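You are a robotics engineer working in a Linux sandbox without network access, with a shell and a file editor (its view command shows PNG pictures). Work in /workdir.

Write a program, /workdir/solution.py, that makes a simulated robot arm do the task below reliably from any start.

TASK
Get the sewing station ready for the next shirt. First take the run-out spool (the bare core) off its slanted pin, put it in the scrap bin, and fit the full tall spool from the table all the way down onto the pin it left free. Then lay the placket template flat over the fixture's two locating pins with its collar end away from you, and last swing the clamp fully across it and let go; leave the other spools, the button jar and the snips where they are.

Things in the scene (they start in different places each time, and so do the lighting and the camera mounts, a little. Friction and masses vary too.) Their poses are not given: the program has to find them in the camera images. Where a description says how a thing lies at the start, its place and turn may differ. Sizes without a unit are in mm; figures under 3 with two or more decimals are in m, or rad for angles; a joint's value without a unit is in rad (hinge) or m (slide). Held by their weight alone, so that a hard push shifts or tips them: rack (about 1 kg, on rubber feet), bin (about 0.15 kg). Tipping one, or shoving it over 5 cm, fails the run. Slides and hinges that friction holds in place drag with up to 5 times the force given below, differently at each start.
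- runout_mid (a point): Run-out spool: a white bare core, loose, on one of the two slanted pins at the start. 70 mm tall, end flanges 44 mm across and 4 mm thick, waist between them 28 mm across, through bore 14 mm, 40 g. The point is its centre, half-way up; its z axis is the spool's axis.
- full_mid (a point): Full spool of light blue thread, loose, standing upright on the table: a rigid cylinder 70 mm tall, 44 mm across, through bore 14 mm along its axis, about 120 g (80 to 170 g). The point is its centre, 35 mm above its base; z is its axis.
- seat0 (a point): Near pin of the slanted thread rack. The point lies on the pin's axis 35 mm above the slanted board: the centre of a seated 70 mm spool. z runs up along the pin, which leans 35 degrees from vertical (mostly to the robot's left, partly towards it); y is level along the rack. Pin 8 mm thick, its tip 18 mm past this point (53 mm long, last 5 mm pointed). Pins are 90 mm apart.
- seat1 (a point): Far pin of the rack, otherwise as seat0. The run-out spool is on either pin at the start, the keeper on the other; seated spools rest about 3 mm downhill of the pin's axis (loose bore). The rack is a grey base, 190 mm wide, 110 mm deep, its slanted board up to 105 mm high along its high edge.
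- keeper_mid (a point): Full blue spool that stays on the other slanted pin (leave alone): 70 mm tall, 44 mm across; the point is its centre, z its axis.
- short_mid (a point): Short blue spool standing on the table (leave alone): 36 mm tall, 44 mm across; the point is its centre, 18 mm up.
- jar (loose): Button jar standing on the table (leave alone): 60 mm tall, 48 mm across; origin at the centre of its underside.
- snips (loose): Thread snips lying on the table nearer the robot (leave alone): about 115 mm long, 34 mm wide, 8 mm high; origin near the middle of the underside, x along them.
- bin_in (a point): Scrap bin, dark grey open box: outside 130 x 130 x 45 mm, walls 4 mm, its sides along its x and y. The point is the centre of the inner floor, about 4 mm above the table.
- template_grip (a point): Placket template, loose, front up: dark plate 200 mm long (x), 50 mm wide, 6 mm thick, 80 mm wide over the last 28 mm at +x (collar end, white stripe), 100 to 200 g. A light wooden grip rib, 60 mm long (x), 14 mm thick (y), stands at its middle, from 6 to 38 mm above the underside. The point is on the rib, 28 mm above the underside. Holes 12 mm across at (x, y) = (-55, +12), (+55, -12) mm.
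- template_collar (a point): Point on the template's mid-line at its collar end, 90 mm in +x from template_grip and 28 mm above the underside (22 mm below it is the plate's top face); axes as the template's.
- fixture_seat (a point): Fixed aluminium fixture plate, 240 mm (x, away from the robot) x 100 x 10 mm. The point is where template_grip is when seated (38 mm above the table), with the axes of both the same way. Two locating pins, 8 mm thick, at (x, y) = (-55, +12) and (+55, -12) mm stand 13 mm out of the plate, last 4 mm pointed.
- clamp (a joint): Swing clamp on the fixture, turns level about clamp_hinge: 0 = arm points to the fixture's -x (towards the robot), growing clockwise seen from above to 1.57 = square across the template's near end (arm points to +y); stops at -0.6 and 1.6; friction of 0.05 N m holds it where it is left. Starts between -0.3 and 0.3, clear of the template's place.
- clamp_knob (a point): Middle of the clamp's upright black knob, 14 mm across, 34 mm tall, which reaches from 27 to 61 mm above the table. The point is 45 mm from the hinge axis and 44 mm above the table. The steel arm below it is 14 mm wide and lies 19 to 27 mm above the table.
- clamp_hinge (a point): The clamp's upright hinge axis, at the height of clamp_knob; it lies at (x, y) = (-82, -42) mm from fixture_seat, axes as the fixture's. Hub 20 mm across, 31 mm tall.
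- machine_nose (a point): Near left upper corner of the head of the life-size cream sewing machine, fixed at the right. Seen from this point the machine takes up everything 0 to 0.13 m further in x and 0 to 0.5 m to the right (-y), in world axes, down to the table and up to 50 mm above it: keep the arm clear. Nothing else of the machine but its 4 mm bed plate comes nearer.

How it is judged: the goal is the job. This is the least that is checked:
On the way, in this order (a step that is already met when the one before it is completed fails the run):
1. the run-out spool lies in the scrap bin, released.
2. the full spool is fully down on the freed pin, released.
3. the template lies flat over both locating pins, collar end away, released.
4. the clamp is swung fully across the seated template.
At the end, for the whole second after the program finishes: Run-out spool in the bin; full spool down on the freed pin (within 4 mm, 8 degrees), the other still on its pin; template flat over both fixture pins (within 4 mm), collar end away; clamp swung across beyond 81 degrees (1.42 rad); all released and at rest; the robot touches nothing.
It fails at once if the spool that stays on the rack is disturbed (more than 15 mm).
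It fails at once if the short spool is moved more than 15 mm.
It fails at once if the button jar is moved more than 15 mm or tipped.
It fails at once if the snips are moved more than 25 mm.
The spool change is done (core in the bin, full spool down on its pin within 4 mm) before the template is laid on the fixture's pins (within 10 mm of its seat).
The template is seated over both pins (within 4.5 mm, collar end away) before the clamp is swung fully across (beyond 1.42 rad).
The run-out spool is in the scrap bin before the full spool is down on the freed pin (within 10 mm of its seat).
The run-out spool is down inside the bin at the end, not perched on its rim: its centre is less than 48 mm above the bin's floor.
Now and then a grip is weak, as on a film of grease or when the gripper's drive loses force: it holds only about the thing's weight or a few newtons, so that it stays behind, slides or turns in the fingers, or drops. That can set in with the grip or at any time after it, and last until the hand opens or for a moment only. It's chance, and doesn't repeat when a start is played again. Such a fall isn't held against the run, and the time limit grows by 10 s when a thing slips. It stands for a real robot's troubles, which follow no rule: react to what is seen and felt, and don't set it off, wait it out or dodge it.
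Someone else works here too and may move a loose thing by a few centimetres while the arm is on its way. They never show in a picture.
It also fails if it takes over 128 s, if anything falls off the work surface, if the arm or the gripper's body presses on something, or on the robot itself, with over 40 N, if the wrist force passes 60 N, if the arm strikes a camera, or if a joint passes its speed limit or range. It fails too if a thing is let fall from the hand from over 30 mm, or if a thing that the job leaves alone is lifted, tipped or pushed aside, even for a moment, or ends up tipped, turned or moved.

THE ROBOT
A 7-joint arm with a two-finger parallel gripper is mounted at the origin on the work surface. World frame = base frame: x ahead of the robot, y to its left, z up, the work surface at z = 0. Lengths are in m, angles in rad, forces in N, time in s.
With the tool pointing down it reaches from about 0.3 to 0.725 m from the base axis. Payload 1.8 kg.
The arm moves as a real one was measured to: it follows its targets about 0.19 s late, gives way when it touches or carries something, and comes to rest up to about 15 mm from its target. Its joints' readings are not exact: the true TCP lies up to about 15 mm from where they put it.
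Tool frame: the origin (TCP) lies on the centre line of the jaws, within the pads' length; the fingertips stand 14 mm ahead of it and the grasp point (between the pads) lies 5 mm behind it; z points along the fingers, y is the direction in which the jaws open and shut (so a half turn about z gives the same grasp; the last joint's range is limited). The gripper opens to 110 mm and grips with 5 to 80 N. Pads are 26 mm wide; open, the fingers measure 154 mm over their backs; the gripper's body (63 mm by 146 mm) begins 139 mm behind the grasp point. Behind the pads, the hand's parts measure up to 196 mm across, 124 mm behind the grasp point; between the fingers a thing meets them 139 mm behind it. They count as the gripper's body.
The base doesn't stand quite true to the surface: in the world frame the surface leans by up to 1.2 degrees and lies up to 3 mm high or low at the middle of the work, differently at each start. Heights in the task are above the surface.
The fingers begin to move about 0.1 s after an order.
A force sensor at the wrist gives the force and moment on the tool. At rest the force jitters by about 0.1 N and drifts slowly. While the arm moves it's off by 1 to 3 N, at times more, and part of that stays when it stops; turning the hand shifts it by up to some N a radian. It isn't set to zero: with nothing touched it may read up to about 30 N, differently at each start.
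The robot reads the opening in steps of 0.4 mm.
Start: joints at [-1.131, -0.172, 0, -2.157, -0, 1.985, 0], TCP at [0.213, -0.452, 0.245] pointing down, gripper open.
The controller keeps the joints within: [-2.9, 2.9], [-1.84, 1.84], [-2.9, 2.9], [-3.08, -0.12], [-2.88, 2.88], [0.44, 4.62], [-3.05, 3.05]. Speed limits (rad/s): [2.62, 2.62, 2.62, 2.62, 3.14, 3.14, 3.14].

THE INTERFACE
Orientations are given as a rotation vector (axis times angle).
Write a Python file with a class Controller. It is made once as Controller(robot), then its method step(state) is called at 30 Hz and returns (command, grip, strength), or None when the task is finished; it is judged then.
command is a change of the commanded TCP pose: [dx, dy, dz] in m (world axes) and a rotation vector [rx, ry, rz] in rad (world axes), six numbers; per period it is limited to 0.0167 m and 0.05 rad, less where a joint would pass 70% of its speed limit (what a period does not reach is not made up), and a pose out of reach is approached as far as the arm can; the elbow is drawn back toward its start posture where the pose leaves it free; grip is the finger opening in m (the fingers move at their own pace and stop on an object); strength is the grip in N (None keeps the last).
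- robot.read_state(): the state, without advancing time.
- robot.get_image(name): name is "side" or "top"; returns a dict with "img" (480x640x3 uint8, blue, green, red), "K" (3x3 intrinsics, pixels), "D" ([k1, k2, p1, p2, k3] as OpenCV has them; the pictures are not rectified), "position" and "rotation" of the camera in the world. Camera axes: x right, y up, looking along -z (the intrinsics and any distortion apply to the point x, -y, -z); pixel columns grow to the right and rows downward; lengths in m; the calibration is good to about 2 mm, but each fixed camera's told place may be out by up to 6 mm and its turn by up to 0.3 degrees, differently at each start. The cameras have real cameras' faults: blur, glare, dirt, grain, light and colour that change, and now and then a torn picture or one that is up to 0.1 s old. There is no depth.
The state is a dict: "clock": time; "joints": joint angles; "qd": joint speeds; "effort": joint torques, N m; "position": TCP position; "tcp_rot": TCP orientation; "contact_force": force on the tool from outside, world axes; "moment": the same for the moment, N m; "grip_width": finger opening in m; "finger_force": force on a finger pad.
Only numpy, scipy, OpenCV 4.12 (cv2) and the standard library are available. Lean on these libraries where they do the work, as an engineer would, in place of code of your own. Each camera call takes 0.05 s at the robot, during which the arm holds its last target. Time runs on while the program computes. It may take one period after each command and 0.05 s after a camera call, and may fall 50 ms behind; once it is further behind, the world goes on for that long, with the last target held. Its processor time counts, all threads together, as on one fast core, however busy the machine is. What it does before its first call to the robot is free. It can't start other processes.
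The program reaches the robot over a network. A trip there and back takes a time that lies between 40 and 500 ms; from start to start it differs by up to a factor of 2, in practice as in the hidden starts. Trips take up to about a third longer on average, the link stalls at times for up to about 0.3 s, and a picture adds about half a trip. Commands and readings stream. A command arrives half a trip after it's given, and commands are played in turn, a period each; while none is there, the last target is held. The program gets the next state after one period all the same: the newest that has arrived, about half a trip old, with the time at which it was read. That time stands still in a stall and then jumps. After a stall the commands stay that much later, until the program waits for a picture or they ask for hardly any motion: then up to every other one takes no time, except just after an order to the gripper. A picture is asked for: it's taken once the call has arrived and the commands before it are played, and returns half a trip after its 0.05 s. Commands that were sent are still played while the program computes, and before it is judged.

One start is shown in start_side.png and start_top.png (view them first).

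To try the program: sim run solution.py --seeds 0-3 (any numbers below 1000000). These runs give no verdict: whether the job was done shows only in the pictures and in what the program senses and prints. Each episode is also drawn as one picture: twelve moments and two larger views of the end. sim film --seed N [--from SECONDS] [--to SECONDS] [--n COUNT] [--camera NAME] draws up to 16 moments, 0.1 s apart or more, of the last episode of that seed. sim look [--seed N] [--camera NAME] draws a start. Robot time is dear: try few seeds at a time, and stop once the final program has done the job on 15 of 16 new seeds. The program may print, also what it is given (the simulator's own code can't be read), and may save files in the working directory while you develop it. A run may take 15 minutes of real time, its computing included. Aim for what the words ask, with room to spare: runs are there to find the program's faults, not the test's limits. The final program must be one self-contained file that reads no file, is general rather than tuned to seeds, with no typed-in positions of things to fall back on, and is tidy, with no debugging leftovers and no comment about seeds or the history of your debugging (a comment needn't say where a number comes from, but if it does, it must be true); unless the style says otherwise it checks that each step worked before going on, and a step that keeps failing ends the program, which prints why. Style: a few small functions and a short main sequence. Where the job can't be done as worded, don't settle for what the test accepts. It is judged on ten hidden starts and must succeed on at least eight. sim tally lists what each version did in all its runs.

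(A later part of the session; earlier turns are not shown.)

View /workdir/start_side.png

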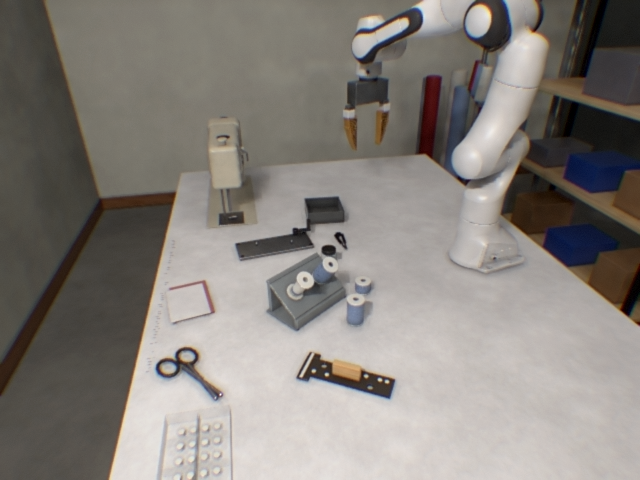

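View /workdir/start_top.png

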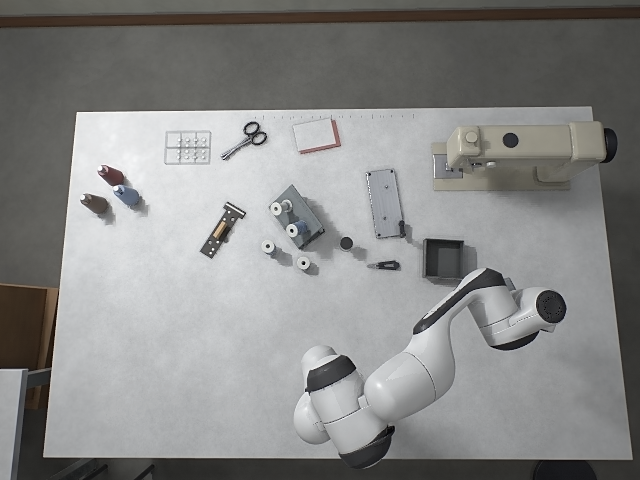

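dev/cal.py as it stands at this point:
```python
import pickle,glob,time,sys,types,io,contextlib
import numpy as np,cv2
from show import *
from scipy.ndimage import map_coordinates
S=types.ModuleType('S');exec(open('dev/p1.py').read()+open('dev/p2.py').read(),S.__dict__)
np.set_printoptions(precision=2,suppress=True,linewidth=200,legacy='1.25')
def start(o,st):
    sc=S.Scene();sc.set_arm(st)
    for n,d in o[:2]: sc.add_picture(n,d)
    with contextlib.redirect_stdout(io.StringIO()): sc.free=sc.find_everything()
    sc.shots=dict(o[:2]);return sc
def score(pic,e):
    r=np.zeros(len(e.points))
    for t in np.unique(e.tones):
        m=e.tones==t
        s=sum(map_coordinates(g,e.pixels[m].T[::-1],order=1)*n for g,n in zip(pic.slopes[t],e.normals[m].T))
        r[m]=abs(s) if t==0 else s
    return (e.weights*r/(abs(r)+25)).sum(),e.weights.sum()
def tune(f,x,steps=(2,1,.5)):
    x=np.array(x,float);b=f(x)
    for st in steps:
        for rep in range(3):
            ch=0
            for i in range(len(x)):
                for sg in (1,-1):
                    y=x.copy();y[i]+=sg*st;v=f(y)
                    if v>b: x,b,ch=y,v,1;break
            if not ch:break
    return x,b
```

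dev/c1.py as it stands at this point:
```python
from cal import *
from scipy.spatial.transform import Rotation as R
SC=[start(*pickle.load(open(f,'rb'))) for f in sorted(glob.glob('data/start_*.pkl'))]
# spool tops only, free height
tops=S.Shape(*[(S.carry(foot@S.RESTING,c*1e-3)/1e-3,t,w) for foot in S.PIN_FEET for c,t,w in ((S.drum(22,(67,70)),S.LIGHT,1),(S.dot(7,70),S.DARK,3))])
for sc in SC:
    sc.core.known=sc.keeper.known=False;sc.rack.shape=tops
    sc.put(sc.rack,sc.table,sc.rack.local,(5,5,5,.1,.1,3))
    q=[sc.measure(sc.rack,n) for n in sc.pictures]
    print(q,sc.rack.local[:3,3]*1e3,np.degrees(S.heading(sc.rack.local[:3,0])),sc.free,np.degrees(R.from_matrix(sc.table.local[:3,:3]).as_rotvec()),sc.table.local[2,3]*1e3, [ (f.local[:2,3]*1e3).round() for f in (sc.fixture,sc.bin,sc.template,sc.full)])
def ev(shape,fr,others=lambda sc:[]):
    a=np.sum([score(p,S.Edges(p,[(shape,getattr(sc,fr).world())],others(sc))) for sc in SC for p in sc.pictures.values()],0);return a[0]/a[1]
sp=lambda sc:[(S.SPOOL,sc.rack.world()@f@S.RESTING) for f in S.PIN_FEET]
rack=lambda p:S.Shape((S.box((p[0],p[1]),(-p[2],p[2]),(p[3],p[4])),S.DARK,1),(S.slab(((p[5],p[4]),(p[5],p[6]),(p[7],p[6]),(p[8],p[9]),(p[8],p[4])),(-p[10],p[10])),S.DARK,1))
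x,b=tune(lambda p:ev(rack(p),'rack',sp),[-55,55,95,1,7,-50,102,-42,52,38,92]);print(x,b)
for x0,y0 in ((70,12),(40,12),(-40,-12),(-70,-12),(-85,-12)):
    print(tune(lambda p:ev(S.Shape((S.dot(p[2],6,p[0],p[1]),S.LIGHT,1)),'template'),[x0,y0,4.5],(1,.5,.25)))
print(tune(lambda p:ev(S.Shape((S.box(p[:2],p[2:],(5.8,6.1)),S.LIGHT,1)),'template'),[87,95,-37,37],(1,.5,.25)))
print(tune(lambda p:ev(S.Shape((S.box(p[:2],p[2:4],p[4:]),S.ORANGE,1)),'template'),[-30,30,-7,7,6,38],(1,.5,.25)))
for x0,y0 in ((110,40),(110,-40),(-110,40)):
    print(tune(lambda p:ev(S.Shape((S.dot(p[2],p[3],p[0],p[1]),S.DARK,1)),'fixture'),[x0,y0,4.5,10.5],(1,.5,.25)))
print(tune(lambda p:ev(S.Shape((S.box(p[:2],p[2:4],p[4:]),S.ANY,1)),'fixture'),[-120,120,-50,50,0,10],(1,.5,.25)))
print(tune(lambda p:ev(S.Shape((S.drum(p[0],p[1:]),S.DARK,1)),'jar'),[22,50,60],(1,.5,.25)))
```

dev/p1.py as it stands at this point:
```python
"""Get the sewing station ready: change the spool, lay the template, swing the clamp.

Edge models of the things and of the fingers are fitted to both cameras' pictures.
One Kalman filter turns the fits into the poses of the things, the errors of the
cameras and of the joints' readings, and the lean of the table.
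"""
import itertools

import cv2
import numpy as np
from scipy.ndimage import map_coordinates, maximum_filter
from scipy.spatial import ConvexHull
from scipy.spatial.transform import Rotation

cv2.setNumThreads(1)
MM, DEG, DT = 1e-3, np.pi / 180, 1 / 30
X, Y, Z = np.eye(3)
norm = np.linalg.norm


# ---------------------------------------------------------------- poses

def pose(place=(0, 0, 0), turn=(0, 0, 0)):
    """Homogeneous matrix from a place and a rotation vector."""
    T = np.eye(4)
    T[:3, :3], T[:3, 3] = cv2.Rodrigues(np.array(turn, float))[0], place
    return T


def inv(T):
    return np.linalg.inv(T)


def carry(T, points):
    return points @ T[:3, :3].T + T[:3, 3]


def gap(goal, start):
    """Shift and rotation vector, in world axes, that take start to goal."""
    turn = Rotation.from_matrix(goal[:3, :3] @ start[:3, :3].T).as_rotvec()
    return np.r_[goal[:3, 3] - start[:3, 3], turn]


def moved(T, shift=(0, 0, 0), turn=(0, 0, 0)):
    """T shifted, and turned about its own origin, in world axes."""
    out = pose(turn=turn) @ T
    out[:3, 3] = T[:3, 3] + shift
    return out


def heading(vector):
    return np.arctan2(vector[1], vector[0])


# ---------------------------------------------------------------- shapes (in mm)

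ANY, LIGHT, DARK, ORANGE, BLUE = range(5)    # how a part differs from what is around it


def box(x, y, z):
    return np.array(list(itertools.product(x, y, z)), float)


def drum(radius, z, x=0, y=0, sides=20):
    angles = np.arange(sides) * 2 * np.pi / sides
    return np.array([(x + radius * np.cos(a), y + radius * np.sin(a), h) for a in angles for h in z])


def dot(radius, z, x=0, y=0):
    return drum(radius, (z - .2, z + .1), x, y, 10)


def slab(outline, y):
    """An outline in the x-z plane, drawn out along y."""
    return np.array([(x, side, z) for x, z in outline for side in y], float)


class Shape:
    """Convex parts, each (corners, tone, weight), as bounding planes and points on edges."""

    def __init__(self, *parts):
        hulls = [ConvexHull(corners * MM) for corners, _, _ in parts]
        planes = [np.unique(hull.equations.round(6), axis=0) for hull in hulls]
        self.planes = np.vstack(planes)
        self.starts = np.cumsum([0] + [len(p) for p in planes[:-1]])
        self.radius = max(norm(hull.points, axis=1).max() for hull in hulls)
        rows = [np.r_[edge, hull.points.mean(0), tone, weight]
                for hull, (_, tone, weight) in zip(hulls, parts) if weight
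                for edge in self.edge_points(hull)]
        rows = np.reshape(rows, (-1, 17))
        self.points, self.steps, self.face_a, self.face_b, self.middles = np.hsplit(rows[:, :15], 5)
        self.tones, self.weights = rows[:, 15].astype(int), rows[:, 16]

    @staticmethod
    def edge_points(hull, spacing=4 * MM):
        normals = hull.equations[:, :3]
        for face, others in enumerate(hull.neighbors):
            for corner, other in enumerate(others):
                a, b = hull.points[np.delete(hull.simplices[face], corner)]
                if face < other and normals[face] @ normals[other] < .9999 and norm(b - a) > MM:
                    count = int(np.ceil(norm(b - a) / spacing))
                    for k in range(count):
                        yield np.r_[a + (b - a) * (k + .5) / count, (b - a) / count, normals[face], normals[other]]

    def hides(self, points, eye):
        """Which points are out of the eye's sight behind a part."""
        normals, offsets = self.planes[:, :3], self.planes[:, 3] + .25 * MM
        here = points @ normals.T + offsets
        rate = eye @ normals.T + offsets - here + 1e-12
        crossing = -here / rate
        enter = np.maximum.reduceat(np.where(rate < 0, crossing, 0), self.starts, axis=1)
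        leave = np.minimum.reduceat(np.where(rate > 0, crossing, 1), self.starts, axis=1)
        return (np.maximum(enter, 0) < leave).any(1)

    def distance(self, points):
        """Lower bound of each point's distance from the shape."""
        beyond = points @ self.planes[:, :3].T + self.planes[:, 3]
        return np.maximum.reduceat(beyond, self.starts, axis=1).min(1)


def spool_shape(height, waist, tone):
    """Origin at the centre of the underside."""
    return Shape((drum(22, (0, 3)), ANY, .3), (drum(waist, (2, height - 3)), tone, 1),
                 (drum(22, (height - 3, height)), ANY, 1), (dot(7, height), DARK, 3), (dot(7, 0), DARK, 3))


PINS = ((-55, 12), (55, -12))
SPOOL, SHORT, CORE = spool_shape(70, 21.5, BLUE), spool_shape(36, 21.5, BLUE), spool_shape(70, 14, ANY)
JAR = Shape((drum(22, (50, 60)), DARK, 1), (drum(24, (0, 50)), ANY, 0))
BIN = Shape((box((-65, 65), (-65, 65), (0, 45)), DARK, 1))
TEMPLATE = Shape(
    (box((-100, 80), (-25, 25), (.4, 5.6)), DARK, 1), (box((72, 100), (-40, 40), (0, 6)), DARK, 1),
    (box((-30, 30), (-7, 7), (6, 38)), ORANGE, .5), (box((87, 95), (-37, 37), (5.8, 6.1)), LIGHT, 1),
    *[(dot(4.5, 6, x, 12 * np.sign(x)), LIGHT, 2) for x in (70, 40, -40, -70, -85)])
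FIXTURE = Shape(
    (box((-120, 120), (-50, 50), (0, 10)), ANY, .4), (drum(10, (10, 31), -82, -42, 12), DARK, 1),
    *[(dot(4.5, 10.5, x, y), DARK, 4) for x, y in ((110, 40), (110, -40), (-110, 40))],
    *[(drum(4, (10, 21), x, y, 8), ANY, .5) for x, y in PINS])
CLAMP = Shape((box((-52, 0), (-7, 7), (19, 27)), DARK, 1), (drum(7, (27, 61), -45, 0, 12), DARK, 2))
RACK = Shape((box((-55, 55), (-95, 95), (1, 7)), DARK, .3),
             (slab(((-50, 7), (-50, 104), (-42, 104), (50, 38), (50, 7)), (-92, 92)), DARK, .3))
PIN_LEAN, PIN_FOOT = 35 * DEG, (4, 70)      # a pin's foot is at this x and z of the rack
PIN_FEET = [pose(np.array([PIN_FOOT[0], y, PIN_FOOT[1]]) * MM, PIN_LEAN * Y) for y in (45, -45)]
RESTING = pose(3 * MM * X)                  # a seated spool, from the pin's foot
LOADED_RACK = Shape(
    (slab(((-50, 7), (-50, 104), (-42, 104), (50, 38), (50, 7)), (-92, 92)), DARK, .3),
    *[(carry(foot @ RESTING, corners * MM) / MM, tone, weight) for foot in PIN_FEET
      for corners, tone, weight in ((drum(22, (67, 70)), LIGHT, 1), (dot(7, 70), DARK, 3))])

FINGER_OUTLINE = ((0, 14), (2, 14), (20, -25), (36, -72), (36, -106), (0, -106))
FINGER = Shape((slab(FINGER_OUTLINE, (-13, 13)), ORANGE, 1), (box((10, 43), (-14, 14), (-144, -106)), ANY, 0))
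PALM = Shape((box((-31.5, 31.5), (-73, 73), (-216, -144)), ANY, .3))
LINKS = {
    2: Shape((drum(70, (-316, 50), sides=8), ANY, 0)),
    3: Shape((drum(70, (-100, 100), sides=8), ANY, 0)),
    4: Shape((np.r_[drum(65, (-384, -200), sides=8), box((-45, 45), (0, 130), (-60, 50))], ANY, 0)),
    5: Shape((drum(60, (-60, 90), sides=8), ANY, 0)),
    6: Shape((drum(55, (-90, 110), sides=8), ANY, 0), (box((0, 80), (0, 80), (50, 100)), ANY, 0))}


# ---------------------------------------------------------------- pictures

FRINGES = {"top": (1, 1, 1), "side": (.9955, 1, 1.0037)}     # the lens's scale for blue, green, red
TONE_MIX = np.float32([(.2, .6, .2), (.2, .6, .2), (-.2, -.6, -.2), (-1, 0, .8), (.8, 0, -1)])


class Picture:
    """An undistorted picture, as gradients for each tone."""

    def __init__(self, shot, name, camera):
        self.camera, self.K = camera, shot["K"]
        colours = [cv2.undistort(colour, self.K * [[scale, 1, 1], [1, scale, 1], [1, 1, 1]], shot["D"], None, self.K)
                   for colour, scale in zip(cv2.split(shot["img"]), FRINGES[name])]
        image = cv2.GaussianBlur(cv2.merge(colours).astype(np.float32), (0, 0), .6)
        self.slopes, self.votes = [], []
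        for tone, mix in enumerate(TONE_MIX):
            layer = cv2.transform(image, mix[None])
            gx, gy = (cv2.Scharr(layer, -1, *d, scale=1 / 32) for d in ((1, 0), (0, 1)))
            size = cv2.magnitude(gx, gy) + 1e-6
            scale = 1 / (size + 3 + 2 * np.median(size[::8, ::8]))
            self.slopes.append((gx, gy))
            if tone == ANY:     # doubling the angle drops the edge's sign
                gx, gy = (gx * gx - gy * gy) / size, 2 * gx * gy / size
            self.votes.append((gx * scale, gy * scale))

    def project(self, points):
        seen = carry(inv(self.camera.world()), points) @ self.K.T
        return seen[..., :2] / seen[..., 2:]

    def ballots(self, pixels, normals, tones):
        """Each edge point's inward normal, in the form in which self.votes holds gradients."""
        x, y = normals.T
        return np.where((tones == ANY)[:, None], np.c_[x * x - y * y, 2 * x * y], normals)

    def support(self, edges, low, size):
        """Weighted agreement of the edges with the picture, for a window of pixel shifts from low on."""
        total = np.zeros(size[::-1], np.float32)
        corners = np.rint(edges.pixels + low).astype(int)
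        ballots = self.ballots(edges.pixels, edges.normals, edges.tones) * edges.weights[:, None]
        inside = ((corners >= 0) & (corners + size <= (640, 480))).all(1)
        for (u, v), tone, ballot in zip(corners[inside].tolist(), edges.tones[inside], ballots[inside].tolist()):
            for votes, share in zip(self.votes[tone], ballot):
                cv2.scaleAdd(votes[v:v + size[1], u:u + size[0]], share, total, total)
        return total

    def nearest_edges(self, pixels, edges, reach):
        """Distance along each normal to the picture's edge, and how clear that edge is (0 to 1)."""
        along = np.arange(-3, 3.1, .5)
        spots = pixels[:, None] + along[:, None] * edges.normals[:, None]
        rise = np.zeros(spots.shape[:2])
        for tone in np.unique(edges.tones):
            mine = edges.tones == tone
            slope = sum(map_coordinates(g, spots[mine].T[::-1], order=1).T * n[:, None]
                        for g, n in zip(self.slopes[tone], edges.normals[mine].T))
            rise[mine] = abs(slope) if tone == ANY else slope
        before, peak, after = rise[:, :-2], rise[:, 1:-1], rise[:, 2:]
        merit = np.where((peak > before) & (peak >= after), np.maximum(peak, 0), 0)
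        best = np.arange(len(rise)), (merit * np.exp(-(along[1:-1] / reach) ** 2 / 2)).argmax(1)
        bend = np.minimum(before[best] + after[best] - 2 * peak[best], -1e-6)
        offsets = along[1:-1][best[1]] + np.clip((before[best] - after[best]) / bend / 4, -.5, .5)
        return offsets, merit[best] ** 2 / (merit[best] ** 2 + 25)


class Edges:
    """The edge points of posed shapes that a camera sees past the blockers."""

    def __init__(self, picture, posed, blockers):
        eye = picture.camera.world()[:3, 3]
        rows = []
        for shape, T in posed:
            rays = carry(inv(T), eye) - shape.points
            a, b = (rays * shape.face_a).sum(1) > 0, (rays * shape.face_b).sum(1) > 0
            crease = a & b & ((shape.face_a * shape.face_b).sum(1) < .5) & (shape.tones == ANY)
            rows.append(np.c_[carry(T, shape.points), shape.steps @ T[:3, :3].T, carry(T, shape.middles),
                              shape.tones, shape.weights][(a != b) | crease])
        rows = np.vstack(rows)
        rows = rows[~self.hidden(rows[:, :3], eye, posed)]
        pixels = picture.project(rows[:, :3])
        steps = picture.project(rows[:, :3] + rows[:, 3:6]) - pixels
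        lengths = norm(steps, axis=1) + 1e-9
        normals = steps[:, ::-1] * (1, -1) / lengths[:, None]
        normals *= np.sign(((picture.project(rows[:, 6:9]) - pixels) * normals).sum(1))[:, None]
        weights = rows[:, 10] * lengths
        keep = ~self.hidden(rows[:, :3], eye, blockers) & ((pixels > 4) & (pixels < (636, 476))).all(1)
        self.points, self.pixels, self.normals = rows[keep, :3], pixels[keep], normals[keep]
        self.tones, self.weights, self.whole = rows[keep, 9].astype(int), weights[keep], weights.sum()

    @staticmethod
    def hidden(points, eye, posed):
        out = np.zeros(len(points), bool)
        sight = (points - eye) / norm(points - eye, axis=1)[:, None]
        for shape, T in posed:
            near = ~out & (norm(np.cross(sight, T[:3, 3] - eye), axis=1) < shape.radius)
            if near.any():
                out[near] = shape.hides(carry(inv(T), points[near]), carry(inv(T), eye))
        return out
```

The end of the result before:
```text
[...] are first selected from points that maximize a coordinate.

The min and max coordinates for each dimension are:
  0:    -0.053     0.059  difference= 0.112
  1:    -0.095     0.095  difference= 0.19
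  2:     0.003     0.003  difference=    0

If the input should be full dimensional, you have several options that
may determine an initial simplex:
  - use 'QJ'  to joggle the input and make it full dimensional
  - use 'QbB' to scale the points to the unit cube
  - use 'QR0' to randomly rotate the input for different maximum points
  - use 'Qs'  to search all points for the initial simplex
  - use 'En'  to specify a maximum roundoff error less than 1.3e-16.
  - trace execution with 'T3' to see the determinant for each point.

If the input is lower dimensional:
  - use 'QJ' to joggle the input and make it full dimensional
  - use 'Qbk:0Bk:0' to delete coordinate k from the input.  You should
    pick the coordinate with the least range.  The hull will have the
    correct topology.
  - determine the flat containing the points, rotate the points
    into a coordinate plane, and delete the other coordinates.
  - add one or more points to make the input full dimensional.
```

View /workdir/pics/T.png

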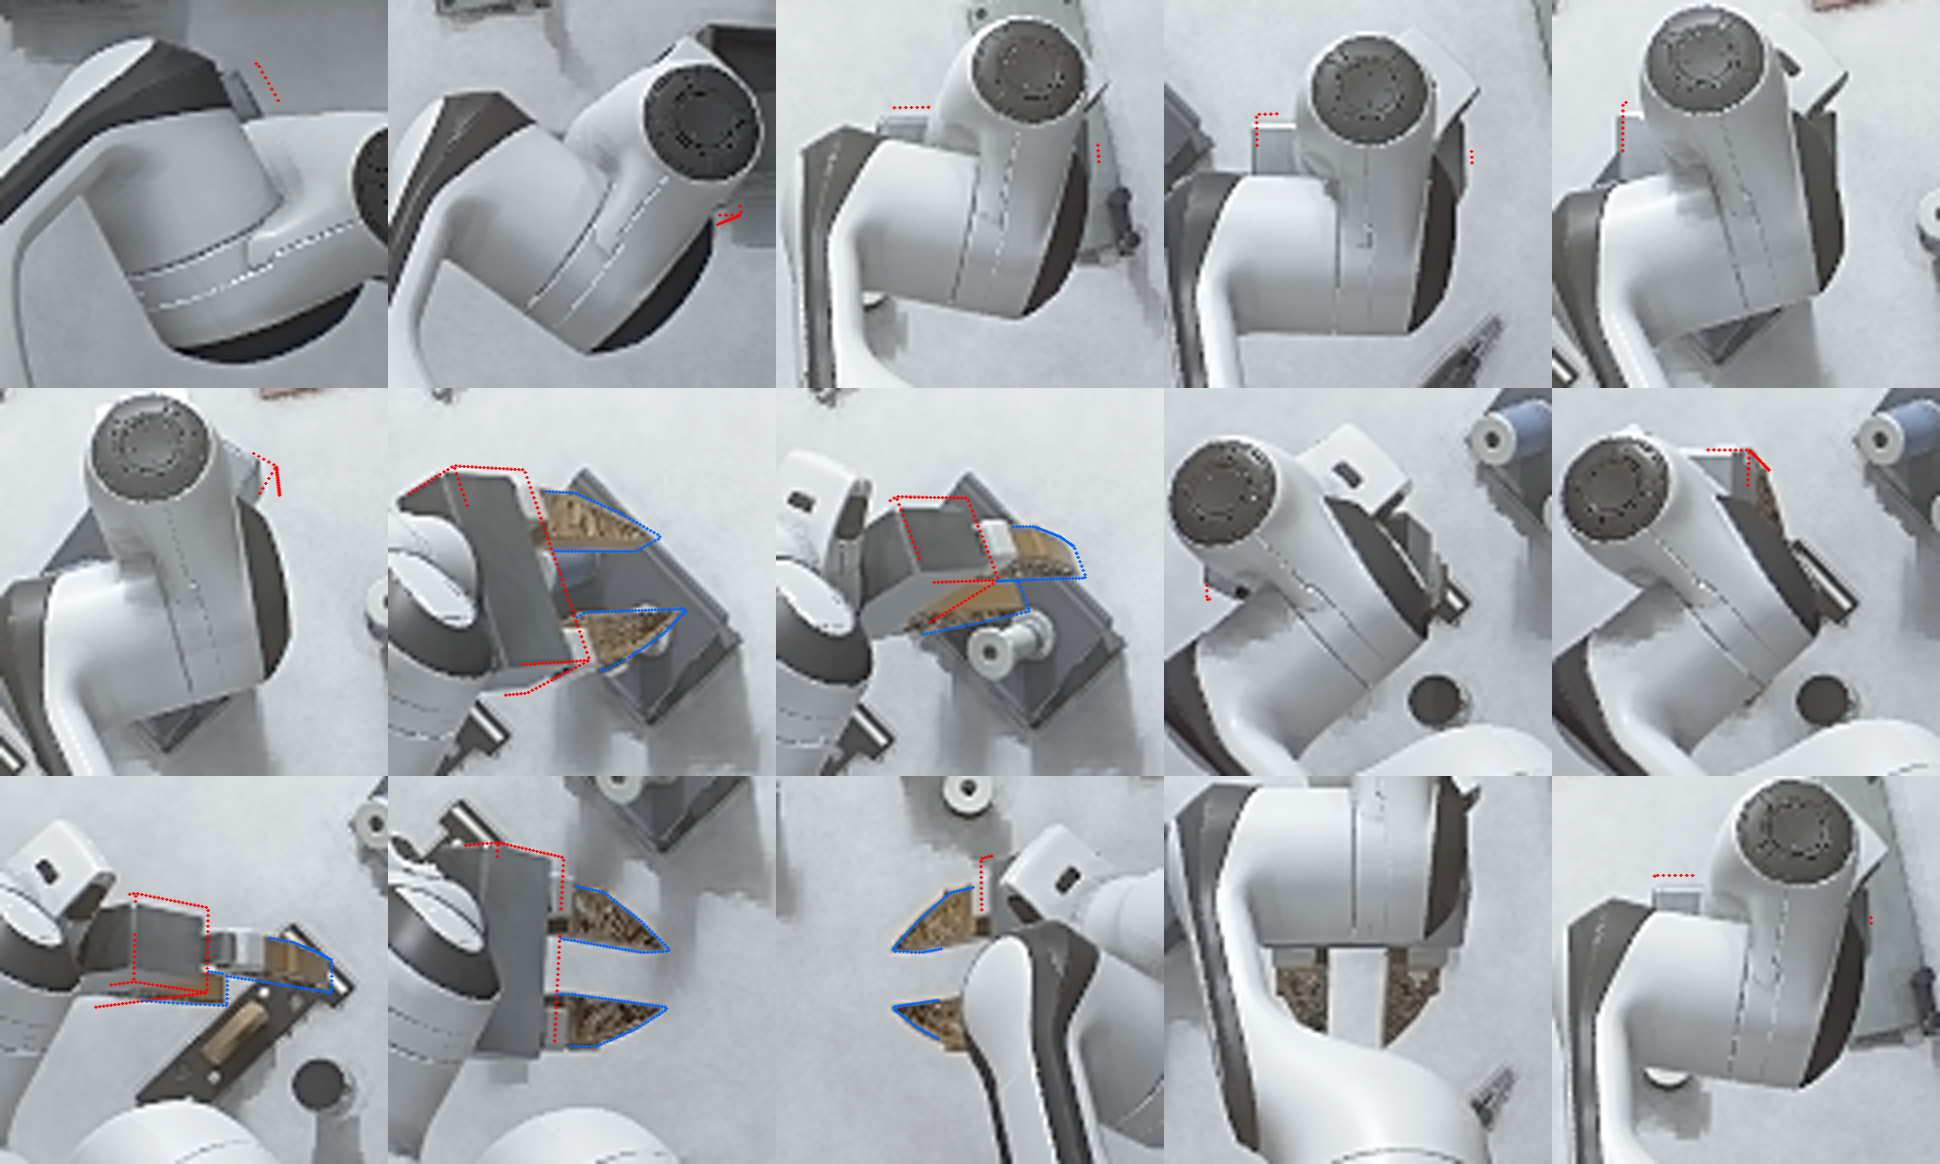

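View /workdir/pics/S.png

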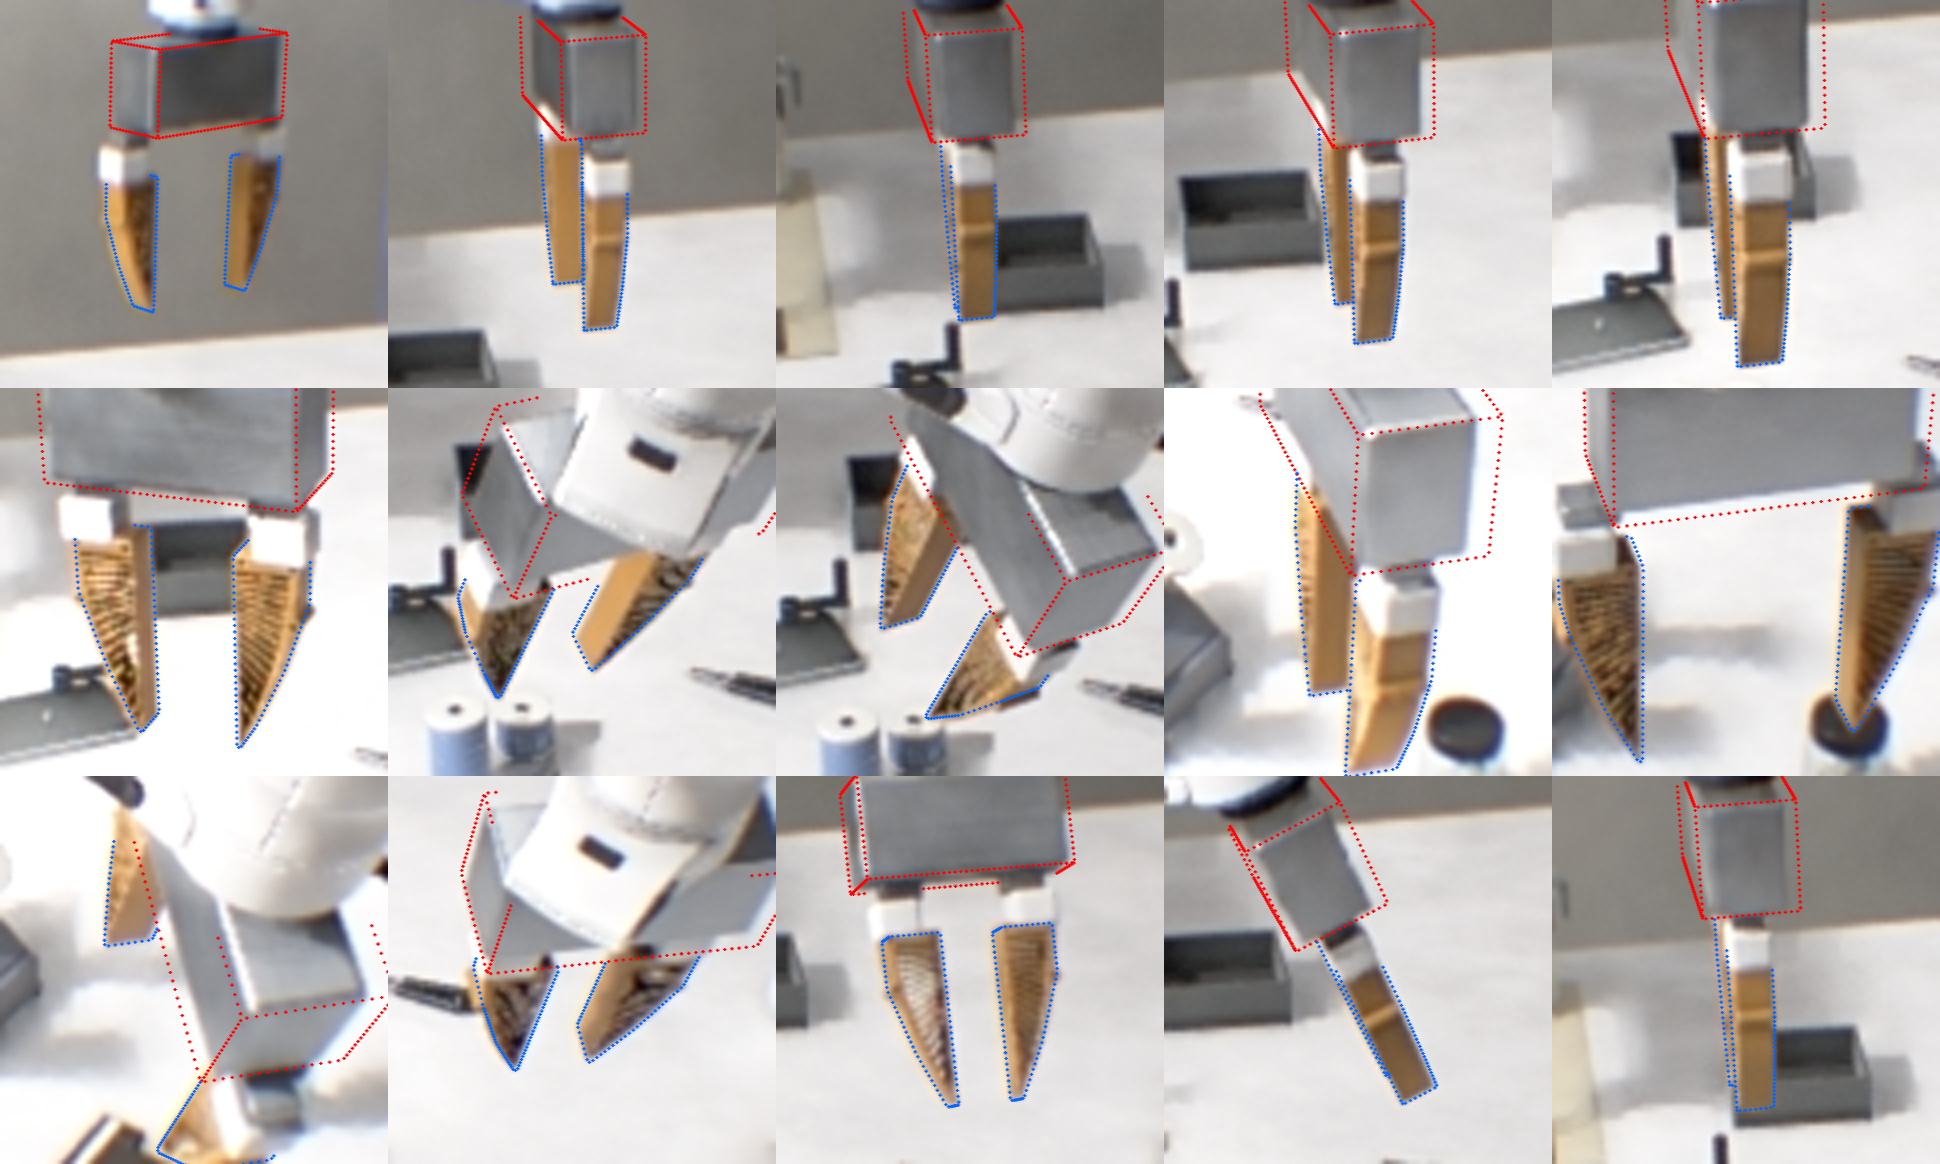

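```bash
cd /workdir; sed -i 's/S.box((p\[0\],p\[1\]),(-p\[2\],p\[2\]),(p\[3\],p\[4\]))/S.box((p[0],p[1]),(-p[2],p[2]),(p[3],p[4]+.01))/; /print(q,sc.rack/d' dev/c1.py; sed -i 's/^PIN_LEAN, PIN_FOOT = 35 \* DEG, (4, 70)/PIN_LEAN, PIN_FOOT = 35 * DEG, (2, 68.6)/' dev/p1.py;  OMP_NUM_THREADS=1 python3 dev/c1.py &
cat > dev/c3.py <<'E'
from cal import *
import copy
log,pics=pickle.load(open(sorted(glob.glob('data/ex_*'))[0],'rb'))
def setp(p):
    S.FINGER=S.Shape((S.slab(((p[0],14),(p[1],14),(p[2],-25),(p[3],-70),(p[4],-106),(p[5],-106)),(p[6],p[7])),S.ORANGE,1),(S.box((10,43),(-14,14),(-144,-106)),S.ANY,0))
    S.PALM=S.Shape((S.box((-p[8],p[8]),(-p[9],p[9]),(p[10],p[11])),S.ANY,.5))
x=[0,2,20,36,36,0,-13,13,25,73,-218,-146]
for rep in range(3):
    setp(x)
    sc=start([('top',pics[0][0]),('side',pics[0][1])],pics[0][2]);PP=[]
    for a,b,st in pics:
        sc.set_arm(st);sc.add_picture('top',a);sc.add_picture('side',b);p0=sc.hand.world()
        q=[sc.measure(sc.hand,n) for n in ('side','top')];PP.append((st,dict(sc.pictures)))
        if rep==2: print(q,S.gap(sc.hand.world(),p0)[:3]*1e3,(sc.hand.world()[:3,3]-st['position'])*1e3)
    def f(p):
        setp(p);r=[]
        for st,pp in PP:
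            sc.set_arm(st)
            for pic in pp.values(): r.append(score(pic,S.Edges(pic,sc.posed(sc.hand),[k for j in sc.joints if j.shape for k in sc.posed(j)])))
        r=np.sum(r,0);return r[0]/r[1]
    x,b=tune(f,x,(1,.5));print(x,b)
print([np.degrees(S.gap(j.local,np.eye(4))[5]).round(2) for j in sc.joints])
print([S.gap(c.world(),S.pose(pics[0][k]['position'],pics[0][k]['rotation'])@S.pose(turn=np.pi*S.X))*[1e3,1e3,1e3,57,57,57] for k,c in enumerate(sc.cameras.values())])
E
OMP_NUM_THREADS=1 python3 dev/c3.py > /tmp/c3; wait; cat /tmp/c3
```

```text
[-55.   60.   96.5   3.5   3.  -54.   91.5 -51.5  58.5  27.5  93.5] 0.2945075016226579
(array([70.5, 12. ,  5. ]), 0.6191507495054274)
(array([40.5 , 12.25,  4.75]), 0.6031234149752955)
(array([-40.25, -11.75,   4.5 ]), 0.5663686877553575)
(array([-69.75, -12.  ,   4.75]), 0.6022942599873307)
(array([-85.25, -12.  ,   4.75]), 0.5979030195565452)
(array([ 86.75,  93.75, -34.75,  35.5 ]), 0.600194200657526)
(array([-27.75,  33.  ,  -7.75,   3.75,   6.75,  35.25]), 0.22001098358425236)
(array([110.25,  40.25,   5.75,  13.25]), 0.4246283845997726)
(array([111.75, -40.25,   5.75,   8.25]), 0.4185137519039676)
(array([-110.5 ,   39.75,    5.25,   14.  ]), 0.4151499511235394)
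(array([-116.5 ,  119.25,  -47.25,   46.25,   -2.5 ,   12.  ]), 0.3382529477737326)
(array([21.  , 49.  , 59.75]), 0.6001059772778122)
[   0.     1.    21.5   39.5   37.5    0.5  -12.    11.5   23.    72.  -215.5 -145. ] 0.3520701645511388
[   0.     2.    21.5   39.5   37.5    1.5  -12.    11.5   23.5   72.5 -215.  -145.5] 0.35315189089423754
[0.7736276424332005, None] [-0.1   4.32 -6.47] [-0.1   4.32 -6.47]
[0.6629115884662613, None] [-0.62  2.3  -0.59] [-3.46  6.13 -6.53]
[0.5842341114924539, None] [ 0.18  0.65 -0.36] [-5.41  6.08 -7.38]
[0.664915626774533, None] [-0.32  1.25 -0.08] [-6.96  4.98 -6.85]
[0.713502090112626, None] [ 0.07  0.5  -0.3 ] [-7.58  5.08 -7.98]
[0.791233095654988, None] [-0.34 -0.47  0.1 ] [-7.94  4.37 -7.97]
[0.8600583576624794, 0.7102329904096369] [-0.16  2.59 -1.45] [-8.07  3.75 -9.59]
[0.8285476166050594, 0.5345574593731639] [-0.09  0.19 -0.1 ] [-8.    3.56 -9.56]
[0.7572758604158807, None] [-0.1   0.19  0.16] [-9.49  2.11 -7.51]
[0.8260958553843378, None] [-0.13  0.29  0.04] [-9.54  2.48 -7.31]
[0.7430705023390158, 0.6853741417360205] [-0.13  0.22  0.24] [-10.44   1.75  -8.42]
[0.8340850174220148, 0.835482434192766] [-0.06  0.09 -0.01] [-9.44  1.11 -5.62]
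[0.8635664492696827, 0.914194350489044] [-0.16  0.75  0.16] [-3.14  6.82 -1.75]
[0.7565579616066426, None] [-0.03 -0.04  0.01] [-5.43  8.84 -4.15]
[0.5919678750861067, None] [0.   0.03 0.02] [-3.5   9.28 -6.81]
[   0.     2.5   21.5   39.5   37.5    1.5  -12.    11.5   23.5   72.5 -215.  -145. ] 0.3532451900876503
[-0.14, 0.39, 0.5, -0.36, 1.1, -0.24, 0.25]
[array([ 1.58, -3.45,  2.73, -0.28, -0.13, -0.03]), array([-2.19, -0.19,  1.53,  0.  , -0.15,  0.1 ])]
```

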